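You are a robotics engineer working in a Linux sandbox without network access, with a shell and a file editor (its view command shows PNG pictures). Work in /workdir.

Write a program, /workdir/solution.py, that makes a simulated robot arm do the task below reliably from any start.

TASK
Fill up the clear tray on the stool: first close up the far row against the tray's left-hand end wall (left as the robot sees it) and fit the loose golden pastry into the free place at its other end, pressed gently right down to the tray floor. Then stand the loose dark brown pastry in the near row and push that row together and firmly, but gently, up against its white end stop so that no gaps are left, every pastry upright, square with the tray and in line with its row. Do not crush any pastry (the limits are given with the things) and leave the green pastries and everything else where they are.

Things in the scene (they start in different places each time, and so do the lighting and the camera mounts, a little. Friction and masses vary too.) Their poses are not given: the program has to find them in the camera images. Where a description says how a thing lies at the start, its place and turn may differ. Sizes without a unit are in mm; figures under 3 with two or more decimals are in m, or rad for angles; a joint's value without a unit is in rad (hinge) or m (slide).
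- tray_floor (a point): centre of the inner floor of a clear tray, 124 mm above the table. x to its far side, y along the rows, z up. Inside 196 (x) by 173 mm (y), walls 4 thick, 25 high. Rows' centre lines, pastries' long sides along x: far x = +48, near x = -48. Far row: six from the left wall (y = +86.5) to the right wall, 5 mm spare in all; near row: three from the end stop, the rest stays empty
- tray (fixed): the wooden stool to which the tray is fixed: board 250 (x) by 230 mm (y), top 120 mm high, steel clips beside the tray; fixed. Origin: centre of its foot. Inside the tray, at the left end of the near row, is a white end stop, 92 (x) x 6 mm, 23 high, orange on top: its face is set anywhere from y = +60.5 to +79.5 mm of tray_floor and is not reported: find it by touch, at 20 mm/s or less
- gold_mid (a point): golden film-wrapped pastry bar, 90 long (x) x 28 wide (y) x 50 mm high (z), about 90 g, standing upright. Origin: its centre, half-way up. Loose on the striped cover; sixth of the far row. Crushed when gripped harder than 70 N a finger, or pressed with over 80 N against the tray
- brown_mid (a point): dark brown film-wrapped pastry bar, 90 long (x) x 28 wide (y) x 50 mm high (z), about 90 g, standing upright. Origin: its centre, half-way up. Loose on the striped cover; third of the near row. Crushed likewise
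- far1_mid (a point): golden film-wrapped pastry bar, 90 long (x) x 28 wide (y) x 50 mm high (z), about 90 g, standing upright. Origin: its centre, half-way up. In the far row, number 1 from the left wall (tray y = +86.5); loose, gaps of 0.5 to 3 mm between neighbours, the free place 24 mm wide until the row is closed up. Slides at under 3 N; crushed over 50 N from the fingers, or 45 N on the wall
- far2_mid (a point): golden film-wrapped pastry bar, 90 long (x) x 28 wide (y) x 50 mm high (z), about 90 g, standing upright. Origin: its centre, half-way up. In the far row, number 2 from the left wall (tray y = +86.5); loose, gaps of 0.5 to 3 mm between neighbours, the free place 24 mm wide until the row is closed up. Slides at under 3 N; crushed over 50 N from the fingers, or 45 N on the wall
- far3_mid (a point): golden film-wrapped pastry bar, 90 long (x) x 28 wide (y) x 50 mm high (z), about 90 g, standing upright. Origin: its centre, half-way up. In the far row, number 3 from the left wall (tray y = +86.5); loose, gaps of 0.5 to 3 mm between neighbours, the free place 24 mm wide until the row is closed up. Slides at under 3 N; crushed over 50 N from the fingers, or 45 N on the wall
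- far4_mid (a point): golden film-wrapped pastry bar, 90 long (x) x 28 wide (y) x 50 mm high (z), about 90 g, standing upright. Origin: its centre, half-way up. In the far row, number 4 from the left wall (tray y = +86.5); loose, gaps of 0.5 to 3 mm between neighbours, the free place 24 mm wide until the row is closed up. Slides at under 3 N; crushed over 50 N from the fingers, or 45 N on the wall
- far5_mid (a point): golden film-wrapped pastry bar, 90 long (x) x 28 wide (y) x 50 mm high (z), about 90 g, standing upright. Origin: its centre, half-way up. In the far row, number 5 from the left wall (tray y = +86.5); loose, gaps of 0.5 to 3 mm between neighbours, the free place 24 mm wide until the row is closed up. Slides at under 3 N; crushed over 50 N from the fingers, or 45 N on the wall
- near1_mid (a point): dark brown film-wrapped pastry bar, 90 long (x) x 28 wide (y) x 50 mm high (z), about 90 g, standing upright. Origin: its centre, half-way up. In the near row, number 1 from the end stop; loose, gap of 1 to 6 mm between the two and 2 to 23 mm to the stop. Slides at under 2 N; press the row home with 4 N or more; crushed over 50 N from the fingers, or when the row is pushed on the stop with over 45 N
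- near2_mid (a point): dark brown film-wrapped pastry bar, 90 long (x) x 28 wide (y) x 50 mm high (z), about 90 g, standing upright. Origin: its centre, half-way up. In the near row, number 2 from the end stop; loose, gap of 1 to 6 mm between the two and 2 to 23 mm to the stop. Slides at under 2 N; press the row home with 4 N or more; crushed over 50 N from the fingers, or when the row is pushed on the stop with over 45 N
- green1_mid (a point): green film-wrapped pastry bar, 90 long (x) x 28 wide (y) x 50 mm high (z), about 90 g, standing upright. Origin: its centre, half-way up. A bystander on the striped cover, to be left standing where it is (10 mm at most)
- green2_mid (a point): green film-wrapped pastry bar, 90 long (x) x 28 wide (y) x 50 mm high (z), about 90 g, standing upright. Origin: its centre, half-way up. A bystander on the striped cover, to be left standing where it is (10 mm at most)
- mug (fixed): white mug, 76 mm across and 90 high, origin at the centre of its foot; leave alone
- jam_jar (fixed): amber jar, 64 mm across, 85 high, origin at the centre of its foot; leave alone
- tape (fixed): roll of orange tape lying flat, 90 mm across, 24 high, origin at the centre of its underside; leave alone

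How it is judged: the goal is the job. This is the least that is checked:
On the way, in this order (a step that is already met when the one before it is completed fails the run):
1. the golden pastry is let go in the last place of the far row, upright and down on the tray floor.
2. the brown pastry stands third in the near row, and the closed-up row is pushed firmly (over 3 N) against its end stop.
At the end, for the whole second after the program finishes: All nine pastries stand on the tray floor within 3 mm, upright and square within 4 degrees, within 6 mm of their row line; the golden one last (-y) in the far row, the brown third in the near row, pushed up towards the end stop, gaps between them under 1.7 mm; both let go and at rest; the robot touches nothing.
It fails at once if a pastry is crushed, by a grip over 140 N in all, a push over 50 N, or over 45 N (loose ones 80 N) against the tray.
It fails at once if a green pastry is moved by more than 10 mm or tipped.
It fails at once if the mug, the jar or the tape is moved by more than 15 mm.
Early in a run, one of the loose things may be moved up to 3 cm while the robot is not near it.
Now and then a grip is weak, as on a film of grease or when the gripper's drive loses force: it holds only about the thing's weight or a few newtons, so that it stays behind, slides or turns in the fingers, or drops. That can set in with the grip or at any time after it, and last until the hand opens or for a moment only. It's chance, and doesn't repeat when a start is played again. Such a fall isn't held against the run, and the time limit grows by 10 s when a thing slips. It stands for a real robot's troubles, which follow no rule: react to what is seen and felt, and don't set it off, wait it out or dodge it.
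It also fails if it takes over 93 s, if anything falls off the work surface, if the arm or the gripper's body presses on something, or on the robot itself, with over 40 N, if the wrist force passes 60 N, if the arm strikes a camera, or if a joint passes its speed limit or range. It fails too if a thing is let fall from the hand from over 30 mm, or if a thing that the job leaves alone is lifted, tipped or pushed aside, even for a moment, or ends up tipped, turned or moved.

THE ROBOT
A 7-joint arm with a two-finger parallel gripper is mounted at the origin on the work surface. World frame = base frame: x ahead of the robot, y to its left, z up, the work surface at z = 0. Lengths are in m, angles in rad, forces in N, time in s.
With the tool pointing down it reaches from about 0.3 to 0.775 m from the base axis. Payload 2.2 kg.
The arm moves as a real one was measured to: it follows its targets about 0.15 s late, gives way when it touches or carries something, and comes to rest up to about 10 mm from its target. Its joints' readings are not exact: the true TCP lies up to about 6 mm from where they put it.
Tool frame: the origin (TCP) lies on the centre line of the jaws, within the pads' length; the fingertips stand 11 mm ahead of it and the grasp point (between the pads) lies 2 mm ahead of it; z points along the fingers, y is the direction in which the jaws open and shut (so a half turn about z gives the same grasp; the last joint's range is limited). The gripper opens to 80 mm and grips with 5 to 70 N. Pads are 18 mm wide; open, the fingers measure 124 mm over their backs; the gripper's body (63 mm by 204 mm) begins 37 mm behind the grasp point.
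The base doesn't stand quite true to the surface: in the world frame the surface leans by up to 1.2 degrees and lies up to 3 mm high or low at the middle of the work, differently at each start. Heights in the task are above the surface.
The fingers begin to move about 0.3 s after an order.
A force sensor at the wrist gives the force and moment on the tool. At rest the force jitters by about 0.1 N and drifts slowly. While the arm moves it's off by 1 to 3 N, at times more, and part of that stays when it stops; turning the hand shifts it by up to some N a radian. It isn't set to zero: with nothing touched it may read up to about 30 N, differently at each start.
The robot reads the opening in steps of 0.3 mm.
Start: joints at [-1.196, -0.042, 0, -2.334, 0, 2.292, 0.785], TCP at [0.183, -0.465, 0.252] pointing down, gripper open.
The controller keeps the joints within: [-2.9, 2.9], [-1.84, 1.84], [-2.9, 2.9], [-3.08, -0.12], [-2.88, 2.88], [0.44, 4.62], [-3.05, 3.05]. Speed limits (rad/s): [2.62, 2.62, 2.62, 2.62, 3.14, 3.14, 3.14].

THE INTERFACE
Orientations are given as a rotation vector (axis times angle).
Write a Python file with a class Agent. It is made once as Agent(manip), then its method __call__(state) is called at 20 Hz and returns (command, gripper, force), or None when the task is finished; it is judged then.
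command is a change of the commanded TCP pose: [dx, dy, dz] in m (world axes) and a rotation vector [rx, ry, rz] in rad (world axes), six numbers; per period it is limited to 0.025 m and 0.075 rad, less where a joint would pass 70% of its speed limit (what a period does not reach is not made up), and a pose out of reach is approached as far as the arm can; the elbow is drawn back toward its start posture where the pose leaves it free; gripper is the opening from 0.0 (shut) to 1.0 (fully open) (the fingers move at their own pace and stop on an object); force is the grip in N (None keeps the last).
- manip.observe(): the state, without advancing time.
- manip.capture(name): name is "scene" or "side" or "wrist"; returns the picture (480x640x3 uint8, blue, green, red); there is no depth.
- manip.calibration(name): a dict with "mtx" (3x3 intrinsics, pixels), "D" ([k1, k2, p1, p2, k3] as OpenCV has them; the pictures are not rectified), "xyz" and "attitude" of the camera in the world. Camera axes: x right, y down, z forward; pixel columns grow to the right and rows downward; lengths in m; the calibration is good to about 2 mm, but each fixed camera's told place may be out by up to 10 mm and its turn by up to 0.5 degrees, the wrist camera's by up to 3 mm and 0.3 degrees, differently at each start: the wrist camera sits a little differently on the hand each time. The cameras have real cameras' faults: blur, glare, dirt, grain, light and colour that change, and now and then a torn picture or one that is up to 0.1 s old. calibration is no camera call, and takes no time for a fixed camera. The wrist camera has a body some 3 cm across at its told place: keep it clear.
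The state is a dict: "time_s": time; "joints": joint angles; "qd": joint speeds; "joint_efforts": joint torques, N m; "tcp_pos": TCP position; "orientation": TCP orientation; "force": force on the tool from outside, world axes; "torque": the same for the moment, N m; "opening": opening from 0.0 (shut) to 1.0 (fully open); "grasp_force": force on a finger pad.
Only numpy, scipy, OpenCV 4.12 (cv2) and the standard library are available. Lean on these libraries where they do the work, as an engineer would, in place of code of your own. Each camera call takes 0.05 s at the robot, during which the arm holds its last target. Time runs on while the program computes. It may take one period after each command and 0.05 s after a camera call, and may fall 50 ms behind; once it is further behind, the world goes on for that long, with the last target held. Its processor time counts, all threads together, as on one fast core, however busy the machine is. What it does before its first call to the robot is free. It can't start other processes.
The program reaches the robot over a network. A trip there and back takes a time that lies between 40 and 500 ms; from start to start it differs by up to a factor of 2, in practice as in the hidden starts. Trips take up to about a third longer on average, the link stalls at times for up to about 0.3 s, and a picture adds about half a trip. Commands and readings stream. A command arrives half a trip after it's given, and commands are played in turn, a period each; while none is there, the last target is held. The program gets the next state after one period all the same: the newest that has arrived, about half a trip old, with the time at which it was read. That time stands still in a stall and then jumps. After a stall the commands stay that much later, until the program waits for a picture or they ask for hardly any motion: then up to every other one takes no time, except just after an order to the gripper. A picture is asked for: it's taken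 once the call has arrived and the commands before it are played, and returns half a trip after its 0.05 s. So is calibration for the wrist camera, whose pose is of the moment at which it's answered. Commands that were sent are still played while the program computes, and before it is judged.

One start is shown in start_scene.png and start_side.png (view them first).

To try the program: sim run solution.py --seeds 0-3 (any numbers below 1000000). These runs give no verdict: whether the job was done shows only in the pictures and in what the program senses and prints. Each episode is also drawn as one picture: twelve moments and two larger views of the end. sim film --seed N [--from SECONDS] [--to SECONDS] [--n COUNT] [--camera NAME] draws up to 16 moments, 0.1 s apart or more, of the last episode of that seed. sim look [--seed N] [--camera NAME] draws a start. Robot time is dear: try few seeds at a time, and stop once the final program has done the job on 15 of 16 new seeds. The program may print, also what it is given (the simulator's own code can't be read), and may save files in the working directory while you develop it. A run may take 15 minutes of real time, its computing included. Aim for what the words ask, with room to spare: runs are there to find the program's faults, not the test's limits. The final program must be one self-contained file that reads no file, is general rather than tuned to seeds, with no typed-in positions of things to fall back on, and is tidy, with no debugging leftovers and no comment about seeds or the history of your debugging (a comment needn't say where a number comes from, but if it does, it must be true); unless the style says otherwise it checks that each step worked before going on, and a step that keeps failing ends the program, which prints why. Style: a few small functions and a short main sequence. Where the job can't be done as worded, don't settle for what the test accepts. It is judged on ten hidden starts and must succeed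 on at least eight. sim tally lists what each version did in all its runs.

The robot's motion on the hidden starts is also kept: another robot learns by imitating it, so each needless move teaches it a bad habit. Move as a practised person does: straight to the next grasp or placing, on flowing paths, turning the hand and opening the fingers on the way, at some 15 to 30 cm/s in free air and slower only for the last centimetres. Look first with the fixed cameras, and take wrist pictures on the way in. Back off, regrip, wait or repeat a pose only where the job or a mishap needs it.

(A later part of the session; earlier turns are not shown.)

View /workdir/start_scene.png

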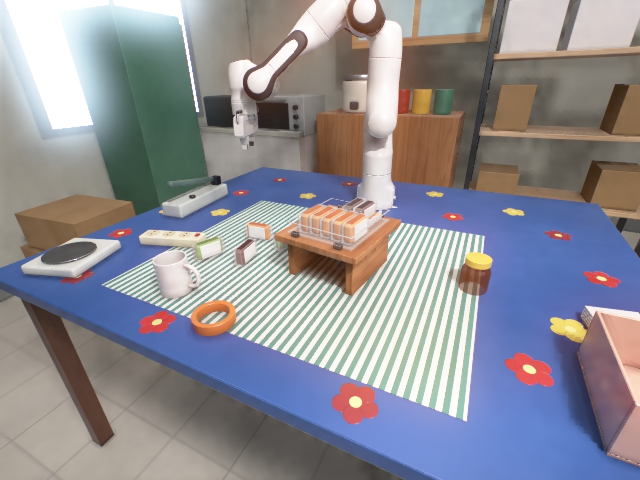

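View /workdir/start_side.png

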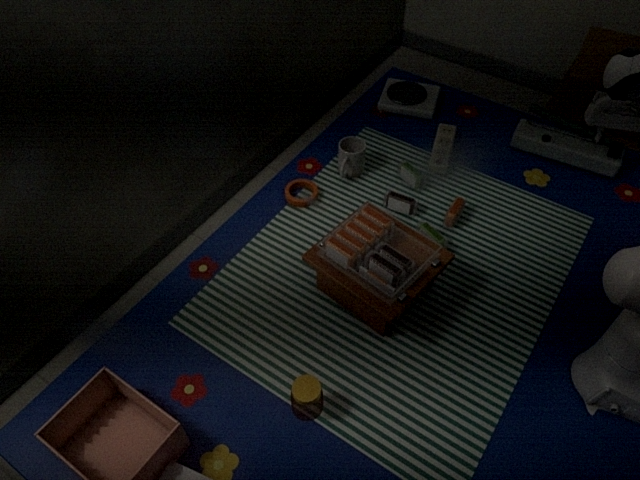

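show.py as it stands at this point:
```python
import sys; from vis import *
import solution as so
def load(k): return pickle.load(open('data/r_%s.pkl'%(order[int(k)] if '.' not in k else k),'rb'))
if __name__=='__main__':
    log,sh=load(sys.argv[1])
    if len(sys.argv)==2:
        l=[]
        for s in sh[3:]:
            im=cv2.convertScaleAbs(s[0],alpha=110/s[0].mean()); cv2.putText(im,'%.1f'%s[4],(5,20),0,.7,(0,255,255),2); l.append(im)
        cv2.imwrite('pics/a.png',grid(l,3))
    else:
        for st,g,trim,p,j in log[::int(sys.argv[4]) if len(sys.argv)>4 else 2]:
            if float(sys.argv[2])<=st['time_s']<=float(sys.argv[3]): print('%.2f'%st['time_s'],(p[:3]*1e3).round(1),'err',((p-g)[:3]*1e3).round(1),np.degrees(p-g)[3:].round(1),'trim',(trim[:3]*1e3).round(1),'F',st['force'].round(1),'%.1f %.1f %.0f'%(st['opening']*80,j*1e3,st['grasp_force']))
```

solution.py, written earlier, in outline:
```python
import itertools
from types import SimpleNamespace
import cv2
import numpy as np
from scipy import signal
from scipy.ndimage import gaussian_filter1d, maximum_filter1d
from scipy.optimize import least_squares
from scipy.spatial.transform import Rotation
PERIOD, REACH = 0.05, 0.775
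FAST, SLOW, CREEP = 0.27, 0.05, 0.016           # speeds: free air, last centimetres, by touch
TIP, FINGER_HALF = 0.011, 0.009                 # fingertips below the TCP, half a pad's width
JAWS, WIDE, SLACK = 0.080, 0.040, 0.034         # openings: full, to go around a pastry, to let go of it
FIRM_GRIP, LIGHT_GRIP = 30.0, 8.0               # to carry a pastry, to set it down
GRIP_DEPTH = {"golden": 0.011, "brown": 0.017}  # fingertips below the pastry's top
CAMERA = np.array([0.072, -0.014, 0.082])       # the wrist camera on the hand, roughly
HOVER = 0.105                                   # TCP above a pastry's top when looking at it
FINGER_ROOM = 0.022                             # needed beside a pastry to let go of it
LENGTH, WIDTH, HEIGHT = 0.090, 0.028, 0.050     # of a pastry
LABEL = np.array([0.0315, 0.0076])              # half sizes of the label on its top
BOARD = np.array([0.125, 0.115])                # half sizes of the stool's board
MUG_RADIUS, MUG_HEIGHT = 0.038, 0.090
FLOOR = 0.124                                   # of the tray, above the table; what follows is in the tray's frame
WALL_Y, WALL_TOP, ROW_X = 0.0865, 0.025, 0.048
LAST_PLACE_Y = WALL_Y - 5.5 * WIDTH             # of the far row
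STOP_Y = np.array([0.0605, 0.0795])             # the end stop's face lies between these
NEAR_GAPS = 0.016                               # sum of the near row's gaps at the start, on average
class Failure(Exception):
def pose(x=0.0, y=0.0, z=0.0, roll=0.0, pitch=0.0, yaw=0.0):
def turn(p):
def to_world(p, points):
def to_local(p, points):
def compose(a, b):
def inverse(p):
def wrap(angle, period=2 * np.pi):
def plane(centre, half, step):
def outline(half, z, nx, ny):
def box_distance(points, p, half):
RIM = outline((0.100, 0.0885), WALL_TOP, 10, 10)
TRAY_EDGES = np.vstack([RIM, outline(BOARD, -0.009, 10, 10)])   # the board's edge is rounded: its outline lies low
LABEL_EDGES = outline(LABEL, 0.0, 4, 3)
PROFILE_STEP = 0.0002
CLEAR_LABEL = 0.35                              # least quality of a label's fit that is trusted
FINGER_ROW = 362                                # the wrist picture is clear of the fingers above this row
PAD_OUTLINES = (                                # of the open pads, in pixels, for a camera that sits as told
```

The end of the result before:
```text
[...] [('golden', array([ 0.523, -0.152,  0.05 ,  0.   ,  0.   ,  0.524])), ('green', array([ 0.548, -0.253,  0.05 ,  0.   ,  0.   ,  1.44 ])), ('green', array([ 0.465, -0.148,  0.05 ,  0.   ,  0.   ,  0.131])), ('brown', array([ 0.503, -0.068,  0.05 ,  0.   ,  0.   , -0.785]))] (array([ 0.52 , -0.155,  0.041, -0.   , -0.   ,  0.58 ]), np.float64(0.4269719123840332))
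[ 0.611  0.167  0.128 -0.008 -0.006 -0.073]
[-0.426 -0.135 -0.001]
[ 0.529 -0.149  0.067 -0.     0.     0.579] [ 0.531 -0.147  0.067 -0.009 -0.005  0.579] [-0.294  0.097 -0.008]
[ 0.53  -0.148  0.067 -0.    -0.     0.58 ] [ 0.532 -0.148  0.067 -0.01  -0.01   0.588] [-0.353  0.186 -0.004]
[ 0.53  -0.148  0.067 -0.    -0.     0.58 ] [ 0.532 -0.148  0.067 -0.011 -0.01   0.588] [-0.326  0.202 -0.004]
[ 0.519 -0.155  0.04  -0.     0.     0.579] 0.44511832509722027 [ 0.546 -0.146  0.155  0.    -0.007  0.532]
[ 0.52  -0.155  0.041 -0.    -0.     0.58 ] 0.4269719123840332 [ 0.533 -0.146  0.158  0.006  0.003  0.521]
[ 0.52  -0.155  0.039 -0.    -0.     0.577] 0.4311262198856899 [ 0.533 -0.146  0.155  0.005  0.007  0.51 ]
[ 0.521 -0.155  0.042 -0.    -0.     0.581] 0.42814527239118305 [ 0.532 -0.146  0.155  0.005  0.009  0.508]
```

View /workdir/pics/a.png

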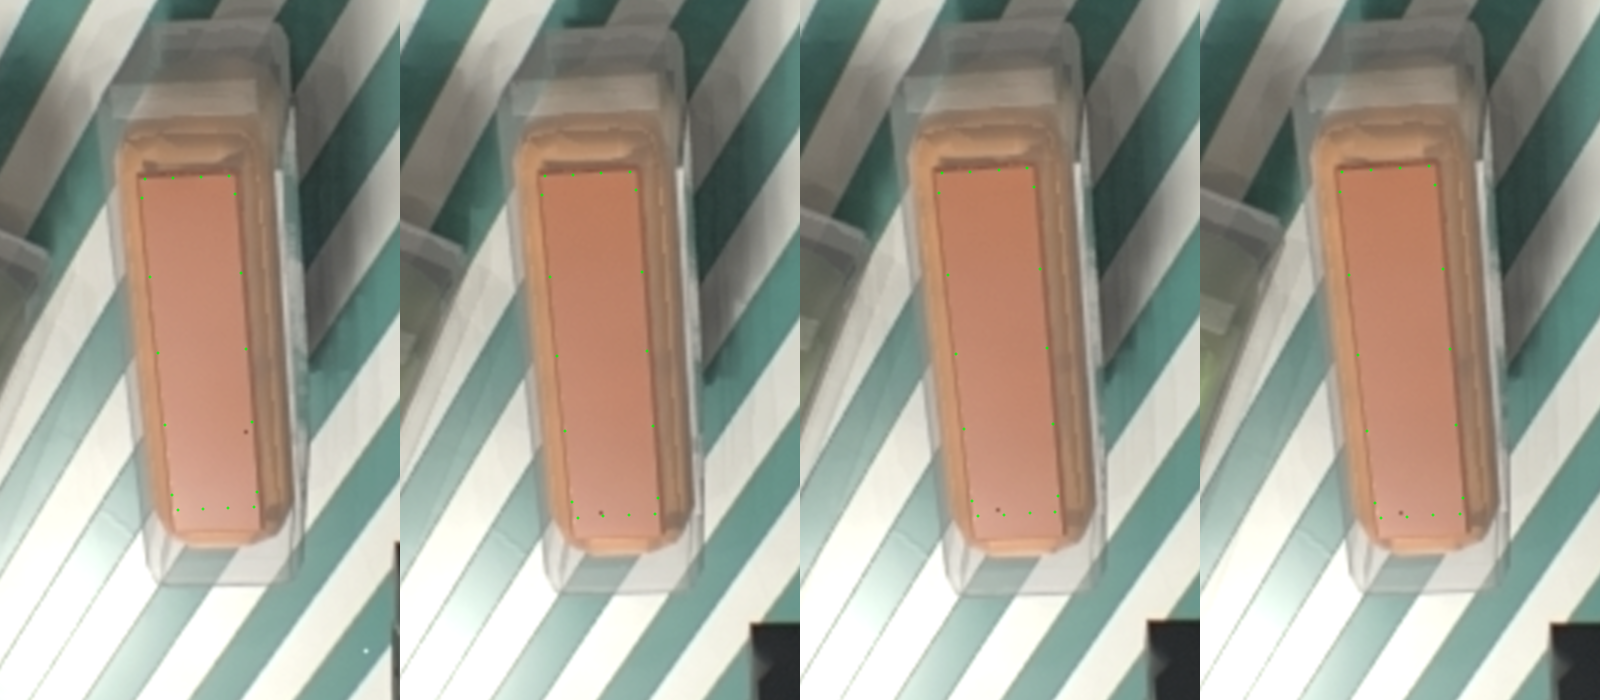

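```bash
cd /workdir && cat > t7.py <<'E'
from show import *; from solution import *; import glob,time
np.set_printoptions(precision=1,suppress=True,linewidth=170)
R={}
for f in sorted(glob.glob('data/r_*.pkl'),key=lambda f:-len(f)):
    k=f[7:-4]
    if k[:6] in R and len(k)==6: continue
    R.setdefault(k[:6],k)
KEYS=sorted(R.values())
if __name__=='__main__':
  for key in KEYS:
    log,sh=load(key); V=[View(*s[:3]) for s in sh]
    if sh[3][3][2]<.3: print(key,'skip'); continue
    t0=find_stool(V[:2]); tray,q=fit_tray(V[4],t0)
    sc=SimpleNamespace(tray=tray,pastries=[],slipped=set(),mug=find_mug(V[3],(0.6,-0.23),(.28,.26)))
    note_pastries(sc,V[3],(.53,-.23),(.25,.27),'golden','brown'); S=dict(sc.pastries); done=set()
    for k,v in enumerate(V[5:],5):
        hand=sh[k][3]
        if box_distance(hand[:3],tray,BOARD)<0 or hand[2]>.2: continue
        f=[x for x in find_pastries(v,hand,(.11,.11),sc,()) if x[0]!='green']
        if not f: continue
        n,g=min(f,key=lambda x:np.linalg.norm((x[1]-hand)[:2]))
        if n in done or n not in S: continue
        done.add(n); p,q=fit_label(v,g)
        zt=to_world(tray,to_local(tray,p[:3])*[1,1,0]+[0,0,-.074])[2]
        t=time.time(); r,rq=fit_label(V[3],S[n]+pose(z=tray[2]-FLOOR),(.018,.018),.001); t=time.time()-t
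        e=lambda a:np.r_[to_local(p,a[:3])[:2]*1e3,np.degrees(wrap(a[5]-p[5],np.pi))]
        print(key.ljust(10),n.ljust(6),'z %.1f q %.2f dplane %5.1f dlevel %5.1f'%(p[2]*1e3,q,(p[2]-zt)*1e3,(p[2]-tray[2]+.074)*1e3),'rough',e(S[n]),'fit',e(r),'%.2f %.0fms'%(rq,t*1e3))
E
python3 t7.py
```

```text
1.2042     golden z 48.2 q 0.59 dplane  -4.6 dlevel  -4.2 rough [-5.3 -5.2  1.2] fit [-4.4 -4.6 -0.2] 0.32 15ms
1.2042     brown  z 46.5 q 0.70 dplane  -6.8 dlevel  -5.9 rough [ 1.8 14.1 -0.3] fit [-0.1 15.1 -1. ] 0.31 14ms
1.2051     golden z 47.6 q 0.48 dplane  -4.0 dlevel  -4.1 rough [ 6.4 -5.5 -1.5] fit [ 6.6 -4.7 -1.3] 0.24 14ms
1.2051     brown  z 44.8 q 0.61 dplane  -6.6 dlevel  -6.8 rough [7.4 9.4 2.1] fit [ 9.7  8.1 -0.2] 0.22 14ms
1.2110     golden z 46.2 q 0.61 dplane  -2.9 dlevel  -3.1 rough [-2.3 -6.2 -4.9] fit [-3.  -6.5 -0.5] 0.37 14ms
1.2110     brown  z 46.5 q 0.52 dplane  -2.7 dlevel  -2.8 rough [-18.1 -29.9   2.5] fit [-19.7 -29.4  -0.2] 0.31 13ms
1.2152_611 golden z 45.8 q 0.46 dplane  -7.1 dlevel  -7.3 rough [ 9.5 -3.3  2.6] fit [ 9.8 -2.3 -1. ] 0.26 15ms
1.2154_454 golden z 46.3 q 0.49 dplane  -5.9 dlevel  -5.9 rough [ 7.2 -6.3  1.4] fit [ 9.8 -6.3 -0.5] 0.25 12ms
1.2154_454 brown  z 48.8 q 0.58 dplane  -3.4 dlevel  -3.4 rough [ 8.  -4.2  3. ] fit [ 7.8 -2.8 -0.4] 0.42 13ms
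1.2167     golden z 43.9 q 0.48 dplane  -3.9 dlevel  -7.0 rough [-4.3 -7.4  2. ] fit [-2.1 -6.6 -2. ] 0.29 13ms
1.2167     brown  z 47.5 q 0.65 dplane  -2.2 dlevel  -3.3 rough [  5.1 -13.8   1.7] fit [  4.4 -12.4  -0.4] 0.27 15ms
1.2170     golden z 53.6 q 0.47 dplane  -2.3 dlevel  -0.3 rough [ 3.4 -6.9 -1.1] fit [ 2.3 -6.9 -0.7] 0.28 15ms
1.2170     brown  z 55.6 q 0.65 dplane   0.1 dlevel   1.7 rough [-7.7 -7.1  1. ] fit [-7.5 -9.2 -1.1] 0.29 14ms
1.2179     golden z 50.2 q 0.46 dplane  -6.7 dlevel  -7.1 rough [  5.4 -24.4   1.5] fit [  6.9 -27.4  -0.8] 0.19 12ms
1.2179     brown  z 50.3 q 0.67 dplane  -6.2 dlevel  -7.0 rough [-1.4 -8.9 -2. ] fit [  1.5 -11.5   0.7] 0.27 12ms
1.2217     golden z 47.3 q 0.51 dplane  -6.8 dlevel  -9.2 rough [20.5  6.7 -1.1] fit [22.4  3.6  0.2] 0.21 13ms
1.2217     brown  z 49.8 q 0.68 dplane  -6.6 dlevel  -6.7 rough [-4.3 -8.1  1.4] fit [-5.6 -9.9 -2.1] 0.35 13ms
1.2250     golden z 55.7 q 0.49 dplane  -2.4 dlevel  -0.5 rough [ 5.2 -6.2 -1.2] fit [ 9.7 -7.2 -1.2] 0.26 14ms
1.2250     brown  z 56.3 q 0.69 dplane  -2.6 dlevel   0.0 rough [-1.2 -8.2 -3.7] fit [-1.6 -9.5 -0.8] 0.31 13ms
1.2265     golden z 54.5 q 0.47 dplane  -4.7 dlevel  -1.5 rough [-7.7  3.1 -1.1] fit [-10.    3.3   0. ] 0.29 14ms
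1.2265     brown  z 56.3 q 0.70 dplane  -3.3 dlevel   0.4 rough [-18.   14.6  -3.9] fit [-20.2  14.7  -0.8] 0.30 13ms
1.2277_697 golden z 56.3 q 0.50 dplane  -1.2 dlevel   0.5 rough [-5.5 -6.6 -6.1] fit [-2.3 -7.4 -1. ] 0.33 13ms
1.2277_697 brown  z 49.8 q 0.46 dplane  -7.9 dlevel  -6.0 rough [-5.9 -0.9 -4.1] fit [-7.5 -0.7 -0.6] 0.29 13ms
1.2298     golden z 57.1 q 0.52 dplane   0.0 dlevel   2.5 rough [12.5  2.8 -4.2] fit [11.7  2.1 -0.7] 0.32 15ms
1.2298     brown  z 55.0 q 0.44 dplane  -1.2 dlevel   0.3 rough [ 2.8 -8.6 -2.4] fit [  5.4 -10.   -0. ] 0.30 14ms
1.2299_487 golden z 51.7 q 0.42 dplane  -4.3 dlevel  -2.0 rough [-5.3 -6.9 -3.3] fit [-3.9 -7.6 -1. ] 0.24 13ms
1.2308_701 golden z 48.0 q 0.58 dplane  -3.9 dlevel  -3.5 rough [ 6.9 -9.2  0.7] fit [  7.1 -10.    1. ] 0.32 14ms
1.2308_701 brown  z 53.5 q 0.66 dplane  -0.2 dlevel   2.1 rough [-25.9 -18.4   1.7] fit [-25.8 -17.8  -0.6] 0.21 14ms
1.2311     golden z 56.2 q 0.44 dplane  -1.5 dlevel   4.7 rough [ 0.7 -6.8 -4. ] fit [ 2.1 -6.5 -1.7] 0.34 13ms
1.2311     brown  z 58.6 q 0.57 dplane   2.7 dlevel   7.1 rough [-32.8   0.5  -1.5] fit [-34.9  -0.4  -0.3] 0.30 15ms
1.2343_524 golden z 51.4 q 0.51 dplane  -1.3 dlevel   1.7 rough [ 5.5 -5.3 -2. ] fit [ 5.7 -6.4  0.3] 0.29 13ms
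1.2343_524 brown  z 52.6 q 0.66 dplane  -0.0 dlevel   3.0 rough [-4.8 -7.7  0.2] fit [-4.2 -6.7 -0.3] 0.48 13ms
1.2397_628 golden z 50.8 q 0.44 dplane  -6.1 dlevel  -4.8 rough [12.7 -4.6 -1.5] fit [ 8.  -4.6 -1.3] 0.19 13ms
1.2397_628 brown  z 52.5 q 0.67 dplane  -5.8 dlevel  -3.2 rough [-3.3 -7.1 -0.5] fit [-6.3 -8.8 -0.5] 0.24 13ms
1.2421     golden z 50.6 q 0.50 dplane  -0.7 dlevel   2.0 rough [-1.  -5.8  0.6] fit [-1.5 -5.5 -0.6] 0.34 13ms
1.2421     brown  z 51.0 q 0.62 dplane  -0.4 dlevel   2.4 rough [-13.6 -31.3  -5.5] fit [-14.4 -32.1  -1.7] 0.22 13ms
1.2443_620 golden z 54.6 q 0.49 dplane  -1.8 dlevel  -2.4 rough [-4.4 -8.6 -4.6] fit [ -6.7 -15.5  -0.9] 0.20 13ms
1.2443_620 brown  z 54.0 q 0.48 dplane  -1.6 dlevel  -3.0 rough [-23.3 -23.5   2.5] fit [-22.4 -24.3   0.5] 0.45 13ms
1.2445     golden z 52.0 q 0.55 dplane  -2.1 dlevel  -1.2 rough [12.5  7.1 -0.2] fit [12.1  7.1 -0.7] 0.30 14ms
1.2445     brown  z 53.8 q 0.66 dplane  -0.0 dlevel   0.7 rough [ 2.  -7.9  1.7] fit [  2.4 -11.   -0.4] 0.33 13ms
1.2459_518 golden z 54.1 q 0.52 dplane  -2.6 dlevel   1.8 rough [ 5.7 -5.4  3.5] fit [ 5.1 -5.8  0.2] 0.31 14ms
1.2459_518 brown  z 53.6 q 0.58 dplane  -1.6 dlevel   1.4 rough [ 2.9  5.6 -3.8] fit [4.1 7.1 0.2] 0.28 13ms
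1.2461     golden z 47.1 q 0.49 dplane  -4.4 dlevel  -5.7 rough [17.5  9.4 -5.7] fit [17.8  8.6 -0.7] 0.27 12ms
1.2461     brown  z 49.2 q 0.64 dplane  -3.3 dlevel  -3.6 rough [-12.   -6.4   1.2] fit [-12.1  -6.1  -0.5] 0.26 13ms
1.2499     golden z 51.0 q 0.52 dplane  -3.2 dlevel  -2.6 rough [ 7.8 -3.5 -2.2] fit [10.8 -2.3 -0.8] 0.29 12ms
1.2499     brown  z 46.4 q 0.51 dplane  -8.1 dlevel  -7.2 rough [ 8.5  9.6 -2.9] fit [ 9.1  9.3 -0.6] 0.42 12ms
1.2559     golden z 55.5 q 0.49 dplane   0.4 dlevel   2.4 rough [-6.8 -3.5 -1.6] fit [-5.5 -2.6 -0.5] 0.27 12ms
1.2559     brown  z 54.7 q 0.49 dplane   0.1 dlevel   1.5 rough [ 4.8 -8.1  3.7] fit [ 4.5 -8.5 -0.3] 0.34 12ms
```

```bash
cd /workdir && sed -i 's/e=lambda a:np.r_\[to_local(p,a\[:3\])\[:2\]\*1e3/e=lambda a:np.r_[(a-p)[:2]*1e3/; s/print(key.ljust(10),n.ljust(6),/print(key.ljust(10),n.ljust(6),p[:2]*1e3,/' t7.py && python3 t7.py | cut -c1-150; python3 show.py 1.2299_487 1.5 3.2 2
```

```text
1.2042     golden [ 372.8 -320.1] z 48.2 q 0.59 dplane  -4.6 dlevel  -4.2 rough [-0.3 -7.4  1.2] fit [ 0.  -6.3 -0.2] 0.32 14ms
1.2042     brown  [ 523.8 -211.2] z 46.5 q 0.70 dplane  -6.8 dlevel  -5.9 rough [11.2  8.7 -0.3] fit [10.5 10.8 -1. ] 0.31 14ms
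1.2051     golden [ 508.8 -249.2] z 47.6 q 0.48 dplane  -4.0 dlevel  -4.1 rough [-1.3 -8.3 -1.5] fit [-0.6 -8.1 -1.3] 0.24 14ms
1.2051     brown  [ 516.8 -147.3] z 44.8 q 0.61 dplane  -6.6 dlevel  -6.8 rough [-6.8  9.8  2.1] fit [-4.9 11.7 -0.2] 0.22 13ms
1.2110     golden [ 417.6 -351.4] z 46.2 q 0.61 dplane  -2.9 dlevel  -3.1 rough [-2.6 -6.1 -4.9] fit [-3.3 -6.4 -0.5] 0.37 14ms
1.2110     brown  [ 455.4 -141.1] z 46.5 q 0.52 dplane  -2.7 dlevel  -2.8 rough [-15.4 -31.4   2.5] fit [-17.1 -31.   -0.2] 0.31 13ms
1.2152_611 golden [ 540.  -235.2] z 45.8 q 0.46 dplane  -7.1 dlevel  -7.3 rough [-2.5 -9.8  2.6] fit [-1.4 -9.9 -1. ] 0.26 14ms
1.2154_454 golden [ 409.6 -183.2] z 46.3 q 0.49 dplane  -5.9 dlevel  -5.9 rough [-2.1 -9.3  1.4] fit [ -0.9 -11.6  -0.5] 0.25 14ms
1.2154_454 brown  [ 478.6 -289.2] z 48.8 q 0.58 dplane  -3.4 dlevel  -3.4 rough [-3.6 -8.3  3. ] fit [-2.2 -8.  -0.4] 0.42 14ms
1.2167     golden [ 433.9 -306.6] z 43.9 q 0.48 dplane  -3.9 dlevel  -7.0 rough [-1.4 -8.4  2. ] fit [ 0.3 -6.9 -2. ] 0.29 15ms
1.2167     brown  [560.4 -30.5] z 47.5 q 0.65 dplane  -2.2 dlevel  -3.3 rough [ -2.9 -14.5   1.7] fit [ -2.8 -12.8  -0.4] 0.27 14ms
1.2170     golden [ 485.3 -194.8] z 53.6 q 0.47 dplane  -2.3 dlevel  -0.3 rough [-0.3 -7.7 -1.1] fit [-1.2 -7.1 -0.7] 0.28 14ms
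1.2170     brown  [559.5 -92.2] z 55.6 q 0.65 dplane   0.1 dlevel   1.7 rough [ -2.  -10.3   1. ] fit [ -0.6 -11.9  -1.1] 0.29 14ms
1.2179     golden [523.2 -93.9] z 50.2 q 0.46 dplane  -6.7 dlevel  -7.1 rough [ -8.2 -23.6   1.5] fit [ -8.5 -27.   -0.8] 0.19 14ms
1.2179     brown  [ 454.7 -233.7] z 50.3 q 0.67 dplane  -6.2 dlevel  -7.0 rough [-2.2 -8.8 -2. ] fit [  0.4 -11.6   0.7] 0.27 14ms
1.2217     golden [421.  -78.8] z 47.3 q 0.51 dplane  -6.8 dlevel  -9.2 rough [21.5 -1.2 -1.1] fit [22.2 -4.9  0.2] 0.21 14ms
1.2217     brown  [ 593.6 -193.4] z 49.8 q 0.68 dplane  -6.6 dlevel  -6.7 rough [-1.1 -9.1  1.4] fit [ -1.6 -11.3  -2.1] 0.35 14ms
1.2250     golden [557.  -90.7] z 55.7 q 0.49 dplane  -2.4 dlevel  -0.5 rough [-4.5 -6.8 -1.2] fit [ -4.2 -11.3  -1.2] 0.26 14ms
1.2250     brown  [ 540.2 -222.2] z 56.3 q 0.69 dplane  -2.6 dlevel   0.0 rough [-2.7 -7.8 -3.7] fit [-3.4 -9.  -0.8] 0.31 14ms
1.2265     golden [ 516.4 -160.2] z 54.5 q 0.47 dplane  -4.7 dlevel  -1.5 rough [-3.9 -7.3 -1.1] fit [-4.4 -9.6  0. ] 0.29 14ms
1.2265     brown  [ 697.9 -241. ] z 56.3 q 0.70 dplane  -3.3 dlevel   0.4 rough [-22.9  -4.   -3.9] fit [-24.4  -5.5  -0.8] 0.30 14ms
1.2277_697 golden [ 368.2 -233.6] z 56.3 q 0.50 dplane  -1.2 dlevel   0.5 rough [-5.7 -6.4 -6.1] fit [-2.5 -7.3 -1. ] 0.33 14ms
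1.2277_697 brown  [ 581.  -121.6] z 49.8 q 0.46 dplane  -7.9 dlevel  -6.0 rough [-1.  -5.9 -4.1] fit [-1.7 -7.3 -0.6] 0.29 14ms
1.2298     golden [ 573.9 -311.3] z 57.1 q 0.52 dplane   0.0 dlevel   2.5 rough [ 6.1 11.3 -4.2] fit [ 6.  10.3 -0.7] 0.32 14ms
1.2298     brown  [498.8 -81.8] z 55.0 q 0.44 dplane  -1.2 dlevel   0.3 rough [-3.8 -8.2 -2.4] fit [ -2.8 -11.   -0. ] 0.30 14ms
1.2299_487 golden [ 523.1 -153.8] z 51.7 q 0.42 dplane  -4.3 dlevel  -2.0 rough [-0.6 -8.7 -3.3] fit [ 0.9 -8.5 -1. ] 0.24 14ms
1.2308_701 golden [ 421.8 -101.2] z 48.0 q 0.58 dplane  -3.9 dlevel  -3.5 rough [ -1.8 -11.3   0.7] fit [ -2.2 -12.1   1. ] 0.32 13ms
1.2308_701 brown  [ 612.6 -129.8] z 53.5 q 0.66 dplane  -0.2 dlevel   2.1 rough [-30.1 -10.2   1.7] fit [-29.8  -9.6  -0.6] 0.21 15ms
1.2311     golden [ 663.1 -190.7] z 56.2 q 0.44 dplane  -1.5 dlevel   4.7 rough [-0.6 -6.8 -4. ] fit [ 0.8 -6.8 -1.7] 0.34 14ms
1.2311     brown  [ 550.2 -114.6] z 58.6 q 0.57 dplane   2.7 dlevel   7.1 rough [-30.2 -12.9  -1.5] fit [-31.7 -14.6  -0.3] 0.30 14ms
1.2343_524 golden [ 597.6 -230.3] z 51.4 q 0.51 dplane  -1.3 dlevel   1.7 rough [-2.6 -7.2 -2. ] fit [-3.4 -7.8  0.3] 0.29 13ms
1.2343_524 brown  [ 526.3 -314.2] z 52.6 q 0.66 dplane  -0.0 dlevel   3.0 rough [-3.8 -8.3  0.2] fit [-3.3 -7.2 -0.3] 0.48 13ms
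1.2397_628 golden [523.3 -39.1] z 50.8 q 0.44 dplane  -6.1 dlevel  -4.8 rough [ -0.8 -13.4  -1.5] fit [-2.1 -9.  -1.3] 0.19 13ms
1.2397_628 brown  [ 520.3 -239.6] z 52.5 q 0.67 dplane  -5.8 dlevel  -3.2 rough [-0.3 -7.9 -0.5] fit [ -2.4 -10.6  -0.5] 0.24 13ms
1.2421     golden [ 531.8 -271.9] z 50.6 q 0.50 dplane  -0.7 dlevel   2.0 rough [-1.8 -5.6  0.6] fit [-2.3 -5.3 -0.6] 0.34 13ms
1.2421     brown  [ 598.7 -143.9] z 51.0 q 0.62 dplane  -0.4 dlevel   2.4 rough [ -6.2 -33.6  -5.5] fit [ -6.8 -34.5  -1.7] 0.22 14ms
1.2443_620 golden [497.5 -20.7] z 54.6 q 0.49 dplane  -1.8 dlevel  -2.4 rough [-2.5 -9.3 -4.6] fit [ -3.3 -16.5  -0.9] 0.20 14ms
1.2443_620 brown  [ 478.6 -374.5] z 54.0 q 0.48 dplane  -1.6 dlevel  -3.0 rough [-21.1 -25.5   2.5] fit [-20.2 -26.2   0.5] 0.45 14ms
1.2445     golden [ 671.1 -223.9] z 52.0 q 0.55 dplane  -2.1 dlevel  -1.2 rough [-3.6 13.9 -0.2] fit [-3.7 13.5 -0.7] 0.30 13ms
1.2445     brown  [ 569.9 -174.8] z 53.8 q 0.66 dplane  -0.0 dlevel   0.7 rough [-2.4 -7.7  1.7] fit [ -3.8 -10.6  -0.4] 0.33 13ms
1.2459_518 golden [ 548.8 -282.2] z 54.1 q 0.52 dplane  -2.6 dlevel   1.8 rough [-1.3 -7.8  3.5] fit [-2.  -7.5  0.2] 0.31 14ms
1.2459_518 brown  [ 539.9 -133.7] z 53.6 q 0.58 dplane  -1.6 dlevel   1.4 rough [ 5.1  3.7 -3.8] fit [6.8 4.5 0.2] 0.28 13ms
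1.2461     golden [ 483.  -208.7] z 47.1 q 0.49 dplane  -4.4 dlevel  -5.7 rough [19.5 -3.8 -5.7] fit [19.2 -4.6 -0.7] 0.27 14ms
1.2461     brown  [597.5 -61.6] z 49.2 q 0.64 dplane  -3.3 dlevel  -3.6 rough [ -2.5 -13.4   1.2] fit [ -2.8 -13.3  -0.5] 0.26 14ms
1.2499     golden [ 525.7 -192.1] z 51.0 q 0.52 dplane  -3.2 dlevel  -2.6 rough [-3.2 -7.9 -2.2] fit [ -1.8 -10.9  -0.8] 0.29 15ms
1.2499     brown  [ 584.  -307.3] z 46.4 q 0.51 dplane  -8.1 dlevel  -7.2 rough [ 3.5 12.3 -2.9] fit [ 4.2 12.3 -0.6] 0.42 13ms
1.2559     golden [ 448.  -237.2] z 55.5 q 0.49 dplane   0.4 dlevel   2.4 rough [-5.5 -5.3 -1.6] fit [-4.5 -4.  -0.5] 0.27 14ms
1.2559     brown  [ 642.9 -173.5] z 54.7 q 0.49 dplane   0.1 dlevel   1.5 rough [-2.9 -9.   3.7] fit [-3.4 -9.  -0.3] 0.34 13ms
1.52 [ 350.2 -402.4  304. ] err [-64.1 -20.5 -20.1] [-0.2  0.   2.1] trim [ 0.1 -0.2  0.2] F [-9.  18.   5.3] 79.9 80.0 0
1.62 [ 375.5 -394.5  310. ] err [-63.2 -21.3 -21.8] [0.  0.3 2.2] trim [ 0.1 -0.2  0.3] F [-9.3 16.4  6.6] 79.9 80.0 0
1.73 [ 400.9 -385.9  317.2] err [-62.2 -21.4 -22.3] [0.1 0.5 2.3] trim [ 0.1 -0.2  0.3] F [-10.6  17.3   6.3] 79.9 80.0 0
1.82 [ 425.5 -377.3  325.1] err [-62.  -21.5 -22. ] [-0.   0.5  2.5] trim [ 0.1 -0.3  0.4] F [-9.7 16.8  5.7] 79.9 80.0 0
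1.93 [ 449.8 -368.8  333.2] err [-62.  -21.7 -21.7] [-0.1  0.4  2.6] trim [ 0.  -0.3  0.5] F [-8.9 16.9  6. ] 79.9 80.0 0
2.02 [ 473.9 -360.6  341.1] err [-60.9 -21.6 -21. ] [-0.2  0.4  2.6] trim [ 0.  -0.3  0.5] F [-11.2  17.1   6.8] 79.9 80.0 0
2.12 [ 498.2 -352.4  348.9] err [-53.2 -19.4 -18.4] [-0.2  0.4  2.3] trim [ 0.  -0.3  0.6] F [-9.2 16.9  5.1] 79.9 80.0 0
2.23 [ 522.  -344.3  356.6] err [-36.7 -13.9 -13. ] [-0.2  0.3  1.7] trim [ 0.  -0.3  0.7] F [-8.7 17.2  5.3] 79.9 80.0 0
2.33 [ 542.6 -336.7  363.2] err [-17.4  -6.7  -6.8] [-0.1  0.2  0.9] trim [-0.1 -0.2  0.7] F [-8.2 18.7  5.9] 79.9 80.0 0
2.42 [ 555.2 -330.6  367.5] err [-4.8 -0.6 -2.5] [-0.   0.1  0.5] trim [-0.1 -0.3  0.8] F [-8.6 17.7  6.4] 79.9 80.0 0
2.52 [ 559.3 -327.2  369.1] err [-0.7  2.8 -0.9] [0.  0.1 0.3] trim [ 0.  -0.8  1. ] F [-9.8 17.7  6.4] 79.9 80.0 0
2.74 [ 559.  -327.7  368.4] err [-1.3  0.9 -1.3] [-0.2 -0.1  0.2] trim [ 0.1 -1.3  1.2] F [-9.7 17.3  5.8] 79.9 40.0 0
2.84 [ 558.9 -327.9  368.1] err [-2.8 -7.4 -0.1] [-0.2 -0.1  0.3] trim [ 0.2 -1.8  1.6] F [-9.6 17.2  5.8] 79.9 40.0 0
2.94 [ 559.  -327.9  368.1] err [ -5.8 -25.4   3.3] [-0.3 -0.2  0.7] trim [ 0.4 -2.   1.9] F [-9.8 16.9  6. ] 79.9 40.0 0
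3.04 [ 560.4 -325.3  368. ] err [ -8.8 -47.6   7.8] [-0.3 -0.2  1.1] trim [ 0.5 -2.   2.1] F [-10.5  16.3   6.2] 79.9 40.0 0
3.14 [ 563.6 -315.3  367.1] err [-10.2 -63.7  11.8] [-0.3 -0.3  1.2] trim [ 0.5 -2.   2.1] F [-9.8 16.8  6.3] 73.1 40.0 0
```

```bash
cd /workdir && cat > t8.py <<'E'
from t7 import *
np.set_printoptions(precision=2,suppress=True,linewidth=170)
u=np.r_[[1e3]*3,[57.3]*3]
for key in KEYS:
    log,sh=load(key)
    cam=lambda s:np.r_[s[1]['xyz'],Rotation.from_rotvec(s[1]['attitude']).as_euler('xyz')]
    m0=compose(inverse(sh[2][3]),cam(sh[2])); m1=compose(inverse(sh[3][3]),cam(sh[3]))
    print(key.ljust(10),'%.2f %.2f'%(log[0][0]['time_s'],log[1][0]['time_s']),(log[1][3]-sh[2][3])*u,m0*u,((m1-m0)*u)[:3])
print(sh[2][1])
E
python3 t8.py
```

```text
1.2042     0.00 0.57 [ 0.02  0.    0.   -0.   -0.    0.  ] [ 74.04 -13.93  81.23 160.24  -0.02 -90.02] [ 1.31  0.23 -0.66]
1.2051     0.00 0.48 [-0.02 -0.01  0.01  0.   -0.   -0.  ] [ 74.05 -13.95  81.26 160.24  -0.02 -90.02] [-0.72  0.56 -0.5 ]
1.2110     0.00 0.47 [-0.   -0.01  0.02  0.   -0.   -0.  ] [ 74.04 -13.94  81.24 160.24  -0.02 -90.02] [0.7  1.29 0.61]
1.2152_611 0.00 0.47 [0.02 0.01 0.   0.   0.   0.  ] [ 74.05 -13.94  81.26 160.24  -0.02 -90.02] [-0.96 -0.94  1.54]
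1.2154_454 0.00 0.54 [ 0.01 -0.01  0.    0.   -0.   -0.  ] [ 74.05 -13.94  81.26 160.24  -0.02 -90.02] [ 1.94 -1.37  1.43]
1.2167     0.00 0.48 [ 0.01  0.02 -0.01 -0.    0.    0.  ] [ 74.04 -13.92  81.25 160.24  -0.02 -90.02] [-0.84 -2.39 -1.1 ]
1.2170     0.00 0.50 [ 0.  0. -0. -0. -0.  0.] [ 74.05 -13.94  81.26 160.24  -0.02 -90.02] [-1.45  0.05 -1.33]
1.2179     0.00 0.48 [-0.   -0.   -0.01  0.    0.   -0.  ] [ 74.05 -13.95  81.25 160.24  -0.02 -90.02] [ 1.05  1.3  -0.43]
1.2217     0.00 0.48 [-0.02 -0.   -0.   -0.    0.    0.  ] [ 74.05 -13.93  81.25 160.24  -0.02 -90.01] [ 1.68 -0.32  1.89]
1.2250     0.00 0.55 [-0.01  0.03 -0.03  0.    0.01 -0.  ] [ 74.03 -13.94  81.22 160.24  -0.02 -90.02] [-0.96  2.71  0.06]
1.2265     0.00 0.48 [-0.   -0.01  0.01  0.   -0.   -0.  ] [ 74.05 -13.95  81.25 160.24  -0.02 -90.02] [-1.27  0.15 -0.14]
1.2277_697 0.00 0.57 [ 0.02  0.01 -0.01  0.    0.   -0.  ] [ 74.05 -13.91  81.25 160.24  -0.02 -90.01] [0.53 0.68 0.04]
1.2298     0.00 0.58 [-0.  0.  0.  0. -0. -0.] [ 74.05 -13.94  81.26 160.24  -0.02 -90.02] [ 0.75 -1.78 -0.14]
1.2299_487 0.00 0.47 [-0.   -0.01  0.02  0.   -0.   -0.  ] [ 74.04 -13.93  81.24 160.24  -0.02 -90.02] [0.51 0.45 2.7 ]
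1.2308_701 0.00 0.47 [-0.   -0.01  0.01  0.   -0.    0.  ] [ 74.05 -13.94  81.26 160.24  -0.02 -90.02] [0.69 0.03 1.98]
1.2311     0.00 0.50 [ 0.   -0.   -0.01  0.    0.   -0.  ] [ 74.04 -13.93  81.23 160.24  -0.02 -90.02] [-1.13  2.62  0.29]
1.2343_524 0.00 0.47 [ 0.01 -0.01  0.    0.   -0.   -0.  ] [ 74.05 -13.94  81.26 160.24  -0.02 -90.02] [-0.76  1.8  -0.08]
1.2397_628 0.00 0.50 [ 0.    0.02 -0.02  0.    0.    0.  ] [ 74.04 -13.94  81.24 160.24  -0.02 -90.02] [-2.58 -1.43  1.39]
1.2421     0.00 0.53 [-0.    0.01 -0.01 -0.    0.   -0.  ] [ 74.04 -13.94  81.23 160.24  -0.02 -90.02] [ 0.68  0.28 -0.59]
1.2443_620 0.00 0.55 [ 0.02  0.02 -0.02  0.    0.    0.  ] [ 74.04 -13.92  81.23 160.24  -0.02 -90.02] [-2.76  0.12  0.81]
1.2445     0.00 0.49 [-0.    0.02 -0.02 -0.    0.    0.  ] [ 74.04 -13.92  81.23 160.24  -0.02 -90.01] [-0.24  0.88  1.35]
1.2459_518 0.00 0.47 [-0.02 -0.02  0.02  0.   -0.   -0.01] [ 74.04 -13.95  81.24 160.24  -0.02 -90.02] [-1.43 -0.1   3.71]
1.2461     0.00 0.49 [-0.  0.  0. -0. -0. -0.] [ 74.04 -13.95  81.24 160.24  -0.02 -90.02] [-1.42 -0.55  3.11]
1.2499     0.00 0.51 [-0.04 -0.04  0.03  0.   -0.   -0.01] [ 74.04 -13.99  81.27 160.24  -0.02 -90.02] [ 0.89 -0.79 -0.34]
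1.2559     0.00 0.58 [ 0.01  0.    0.02  0.   -0.    0.  ] [ 74.04 -13.93  81.25 160.24  -0.02 -90.02] [ 1.3  -0.24 -0.04]
{'mtx': array([[435.18,   0.  , 328.22],
       [  0.  , 434.63, 243.86],
       [  0.  ,   0.  ,   1.  ]]), 'D': array([-0.05,  0.06, -0.  ,  0.  , -0.02]), 'xyz': array([ 0.2 , -0.54,  0.33]), 'attitude': array([ 0.56, -2.98, -0.52])}
```

```bash
cd /workdir && cat > t9.py <<'E'
from t7 import *
np.set_printoptions(precision=2,suppress=True,linewidth=170)
P=[];T=[]
for key in KEYS:
    log,sh=load(key); V=[View(*s[:3]) for s in sh]
    print(key,V[3].K.ravel()[[0,4,2,5]],V[3].D, V[0].K.ravel()[[0,4,2,5]])
    t0=find_stool(V[:2]); tray,q=fit_tray(V[4],t0)
    sc=SimpleNamespace(tray=tray,pastries=[],slipped=set(),mug=find_mug(V[3],(0.6,-0.23),(.28,.26)))
    note_pastries(sc,V[3],(.53,-.23),(.25,.27),'golden','brown'); S=dict(sc.pastries); done=set()
    for k,v in enumerate(V[5:],5):
        hand=sh[k][3]
        if box_distance(hand[:3],tray,BOARD)<0 or hand[2]>.2: continue
        f=[x for x in find_pastries(v,hand,(.11,.11),sc,()) if x[0]!='green']
        if not f: continue
        n,g=min(f,key=lambda x:np.linalg.norm((x[1]-hand)[:2]))
        if n in done or n not in S: continue
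        done.add(n); p,q=fit_label(v,g)
        r,rq=fit_label(V[3],S[n]+pose(z=p[2]-.05),(.018,.018),.0003)
        if np.linalg.norm((r-p)[:2]-[-.002,-.009])<.007: P.append((key,n,p,r,v.xyz,v.R,V[3].xyz,V[3].R))
pickle.dump(P,open('data/pairs.pkl','wb'))
def corr(p,c,R,x):
    q=(p[:3]-c)@R; q=Rotation.from_rotvec(x[:3]).apply(q); return q
def res(x,mode):
    o=[]
    for key,n,p,r,c1,R1,c2,R2 in P:
        def f(p,c,R):
            q=(p[:3]-c)@R
            q=Rotation.from_rotvec([x[0],x[1],0]).apply(q) if mode==0 else q+q[2]*np.array([x[1],-x[0],0])
            return R@q
        a=c1+f(p,c1,R1); d=f(r,c2,R2); b=c2+d*(a[2]-c2[2])/d[2]
        o+=list((b-a)[:2]*1e3)
    return np.array(o)
for mode in (0,1):
    s=least_squares(res,[0,0.],args=(mode,),loss='soft_l1'); print(mode,s.x*1e3,s.x*435,s.fun.reshape(-1,2).std(0),len(P))
E
python3 t9.py
```

```text
1.2042 [435.18 434.63 328.22 243.86] [-0.05  0.06 -0.    0.   -0.02] [328.8 328.8 319.5 239.5]
1.2051 [435.18 434.63 328.22 243.86] [-0.05  0.06 -0.    0.   -0.02] [328.8 328.8 319.5 239.5]
1.2110 [435.18 434.63 328.22 243.86] [-0.05  0.06 -0.    0.   -0.02] [328.8 328.8 319.5 239.5]
1.2152_611 [435.18 434.63 328.22 243.86] [-0.05  0.06 -0.    0.   -0.02] [328.8 328.8 319.5 239.5]
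1.2154_454 [435.18 434.63 328.22 243.86] [-0.05  0.06 -0.    0.   -0.02] [328.8 328.8 319.5 239.5]
1.2167 [435.18 434.63 328.22 243.86] [-0.05  0.06 -0.    0.   -0.02] [328.8 328.8 319.5 239.5]
1.2170 [435.18 434.63 328.22 243.86] [-0.05  0.06 -0.    0.   -0.02] [328.8 328.8 319.5 239.5]
1.2179 [435.18 434.63 328.22 243.86] [-0.05  0.06 -0.    0.   -0.02] [328.8 328.8 319.5 239.5]
1.2217 [435.18 434.63 328.22 243.86] [-0.05  0.06 -0.    0.   -0.02] [328.8 328.8 319.5 239.5]
1.2250 [435.18 434.63 328.22 243.86] [-0.05  0.06 -0.    0.   -0.02] [328.8 328.8 319.5 239.5]
1.2265 [435.18 434.63 328.22 243.86] [-0.05  0.06 -0.    0.   -0.02] [328.8 328.8 319.5 239.5]
1.2277_697 [435.18 434.63 328.22 243.86] [-0.05  0.06 -0.    0.   -0.02] [328.8 328.8 319.5 239.5]
1.2298 [435.18 434.63 328.22 243.86] [-0.05  0.06 -0.    0.   -0.02] [328.8 328.8 319.5 239.5]
1.2299_487 [435.18 434.63 328.22 243.86] [-0.05  0.06 -0.    0.   -0.02] [328.8 328.8 319.5 239.5]
1.2308_701 [435.18 434.63 328.22 243.86] [-0.05  0.06 -0.    0.   -0.02] [328.8 328.8 319.5 239.5]
1.2311 [435.18 434.63 328.22 243.86] [-0.05  0.06 -0.    0.   -0.02] [328.8 328.8 319.5 239.5]
1.2343_524 [435.18 434.63 328.22 243.86] [-0.05  0.06 -0.    0.   -0.02] [328.8 328.8 319.5 239.5]
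1.2397_628 [435.18 434.63 328.22 243.86] [-0.05  0.06 -0.    0.   -0.02] [328.8 328.8 319.5 239.5]
1.2421 [435.18 434.63 328.22 243.86] [-0.05  0.06 -0.    0.   -0.02] [328.8 328.8 319.5 239.5]
1.2443_620 [435.18 434.63 328.22 243.86] [-0.05  0.06 -0.    0.   -0.02] [328.8 328.8 319.5 239.5]
1.2445 [435.18 434.63 328.22 243.86] [-0.05  0.06 -0.    0.   -0.02] [328.8 328.8 319.5 239.5]
1.2459_518 [435.18 434.63 328.22 243.86] [-0.05  0.06 -0.    0.   -0.02] [328.8 328.8 319.5 239.5]
1.2461 [435.18 434.63 328.22 243.86] [-0.05  0.06 -0.    0.   -0.02] [328.8 328.8 319.5 239.5]
1.2499 [435.18 434.63 328.22 243.86] [-0.05  0.06 -0.    0.   -0.02] [328.8 328.8 319.5 239.5]
1.2559 [435.18 434.63 328.22 243.86] [-0.05  0.06 -0.    0.   -0.02] [328.8 328.8 319.5 239.5]
0 [-20.37  -2.3 ] [-8.86 -1.  ] [2.18 3.13] 33
1 [-21.11  -2.08] [-9.18 -0.9 ] [2.25 3.33] 33
```

```bash
cd /workdir && cat > t10.py <<'E'
from t7 import *
np.set_printoptions(precision=1,suppress=True,linewidth=200)
LOGS={k:load(k) for k in KEYS}
def views(sh,du,dv):
    V=[View(*s[:3]) for s in sh]
    for v in V[2:]: v.K=v.K+[[0,0,du],[0,0,dv],[0,0,0]]
    return V
if __name__=='__main__':
 for du,dv in eval(sys.argv[1]):
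  rows=[]
  for key in KEYS:
    log,sh=LOGS[key]; V=views(sh,du,dv)
    t0=find_stool(V[:2]); tray,q=fit_tray(V[4],t0); side=np.sign(wrap(sh[4][3][5]-tray[5]))
    # touch
    L=[l for l in log if sh[4][4]<l[0]['time_s']<sh[5][4]]
    tips=np.array([to_local(tray,to_world(l[3],np.array([0,0,-TIP]))) for l in L]); face=tips[tips[:,2]<.02,1].max()+FINGER_HALF
    k=next(k for k in range(5,len(V)) if box_distance(sh[k][3][:3],tray,BOARD)<0); hand=sh[k][3]
    t2=refit_tray(V[k],tray)
    g=min([x for x in find_pastries(V[k-1],sh[k-1][3],(.11,.11),SimpleNamespace(tray=tray,mug=None),('golden',)) if x[0]=='golden'] or [(0,sh[k-1][3])])[1]
    top,tq=fit_label(V[k-1],g)
    at=next(l for l in log if l[0]['time_s']>sh[k-1][4] and l[0]['grasp_force']>20); last=compose(inverse(at[3]),top)
    V[k].opening=.08; h=compose(inverse(hand),fit_held_label(V[k],compose(hand,pose(last[0],0,last[2])))[0])
    zt=to_world(tray,to_local(tray,top[:3])*[1,1,0]+[0,0,-.074])[2]
    v=V[-1]; t3=refit_tray(v,tray)
    far=np.array([to_local(t3,fit_label(v,compose(t3,pose(.048,-.0675+.028*j+.002,.05)),(.012,.006),.001)[0][:3]) for j in range(6)])*1e3
    rel=next(l for l in log if l[0]['time_s']>sh[k][4] and l[4]>0); pred=to_local(t2,compose(rel[3],h)[:3])*1e3; predh=to_local(t2,compose(rel[3],last)[:3])*1e3
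    r=[side,q*100,tray[3]*1e3,tray[2]*1e3,face*1e3+53.5,*to_local(tray,t2[:3])[:2]*1e3,*(h-last)[[0,2]]*1e3,(top[2]-zt)*1e3,far[1:,0].mean()-48,far[1:,1].mean()-16.5,far[0,0]-48,far[0,0]-pred[0],far[0,0]-predh[0],np.sign(wrap(hand[5]-tray[5]+np.pi/2))]
    rows.append(r)
    if len(sys.argv)>2: print(key.ljust(10),np.array(r))
  rows=np.array(rows); print(du,dv,'side q roll z face t2x t2y hx hz dplane farx fary gx g-pred g-predhover')
  for s in (1,-1):
    m=rows[rows[:,0]==s]; print(len(m),np.median(m,0)); print('  ',1.48*np.median(abs(m-np.median(m,0)),0))
E
python3 t10.py "[(0,0),(0,-8.7),(0,8.7)]" v
```

```text
1.2042     [ -1.   42.   -5.  126.4   5.4  -1.6   1.6  -3.5  -3.1  -4.6  -1.9   0.5  -5.1  -1.   -4.5   1. ]
1.2051     [ -1.   55.   -2.2 125.6   4.4  -1.3   0.9  -4.   -2.   -4.   -0.4   1.    2.5   3.2  -0.8   1. ]
1.2110     [ -1.   47.1  -1.4 123.3   4.4  -0.2   0.9  -0.4  -1.1  -2.9   0.1   1.5   3.    1.9   1.6   1. ]
Traceback (most recent call last):
  File "/workdir/t10.py", line 17, in <module>
    k=next(k for k in range(5,len(V)) if box_distance(sh[k][3][:3],tray,BOARD)<0); hand=sh[k][3]
StopIteration
```

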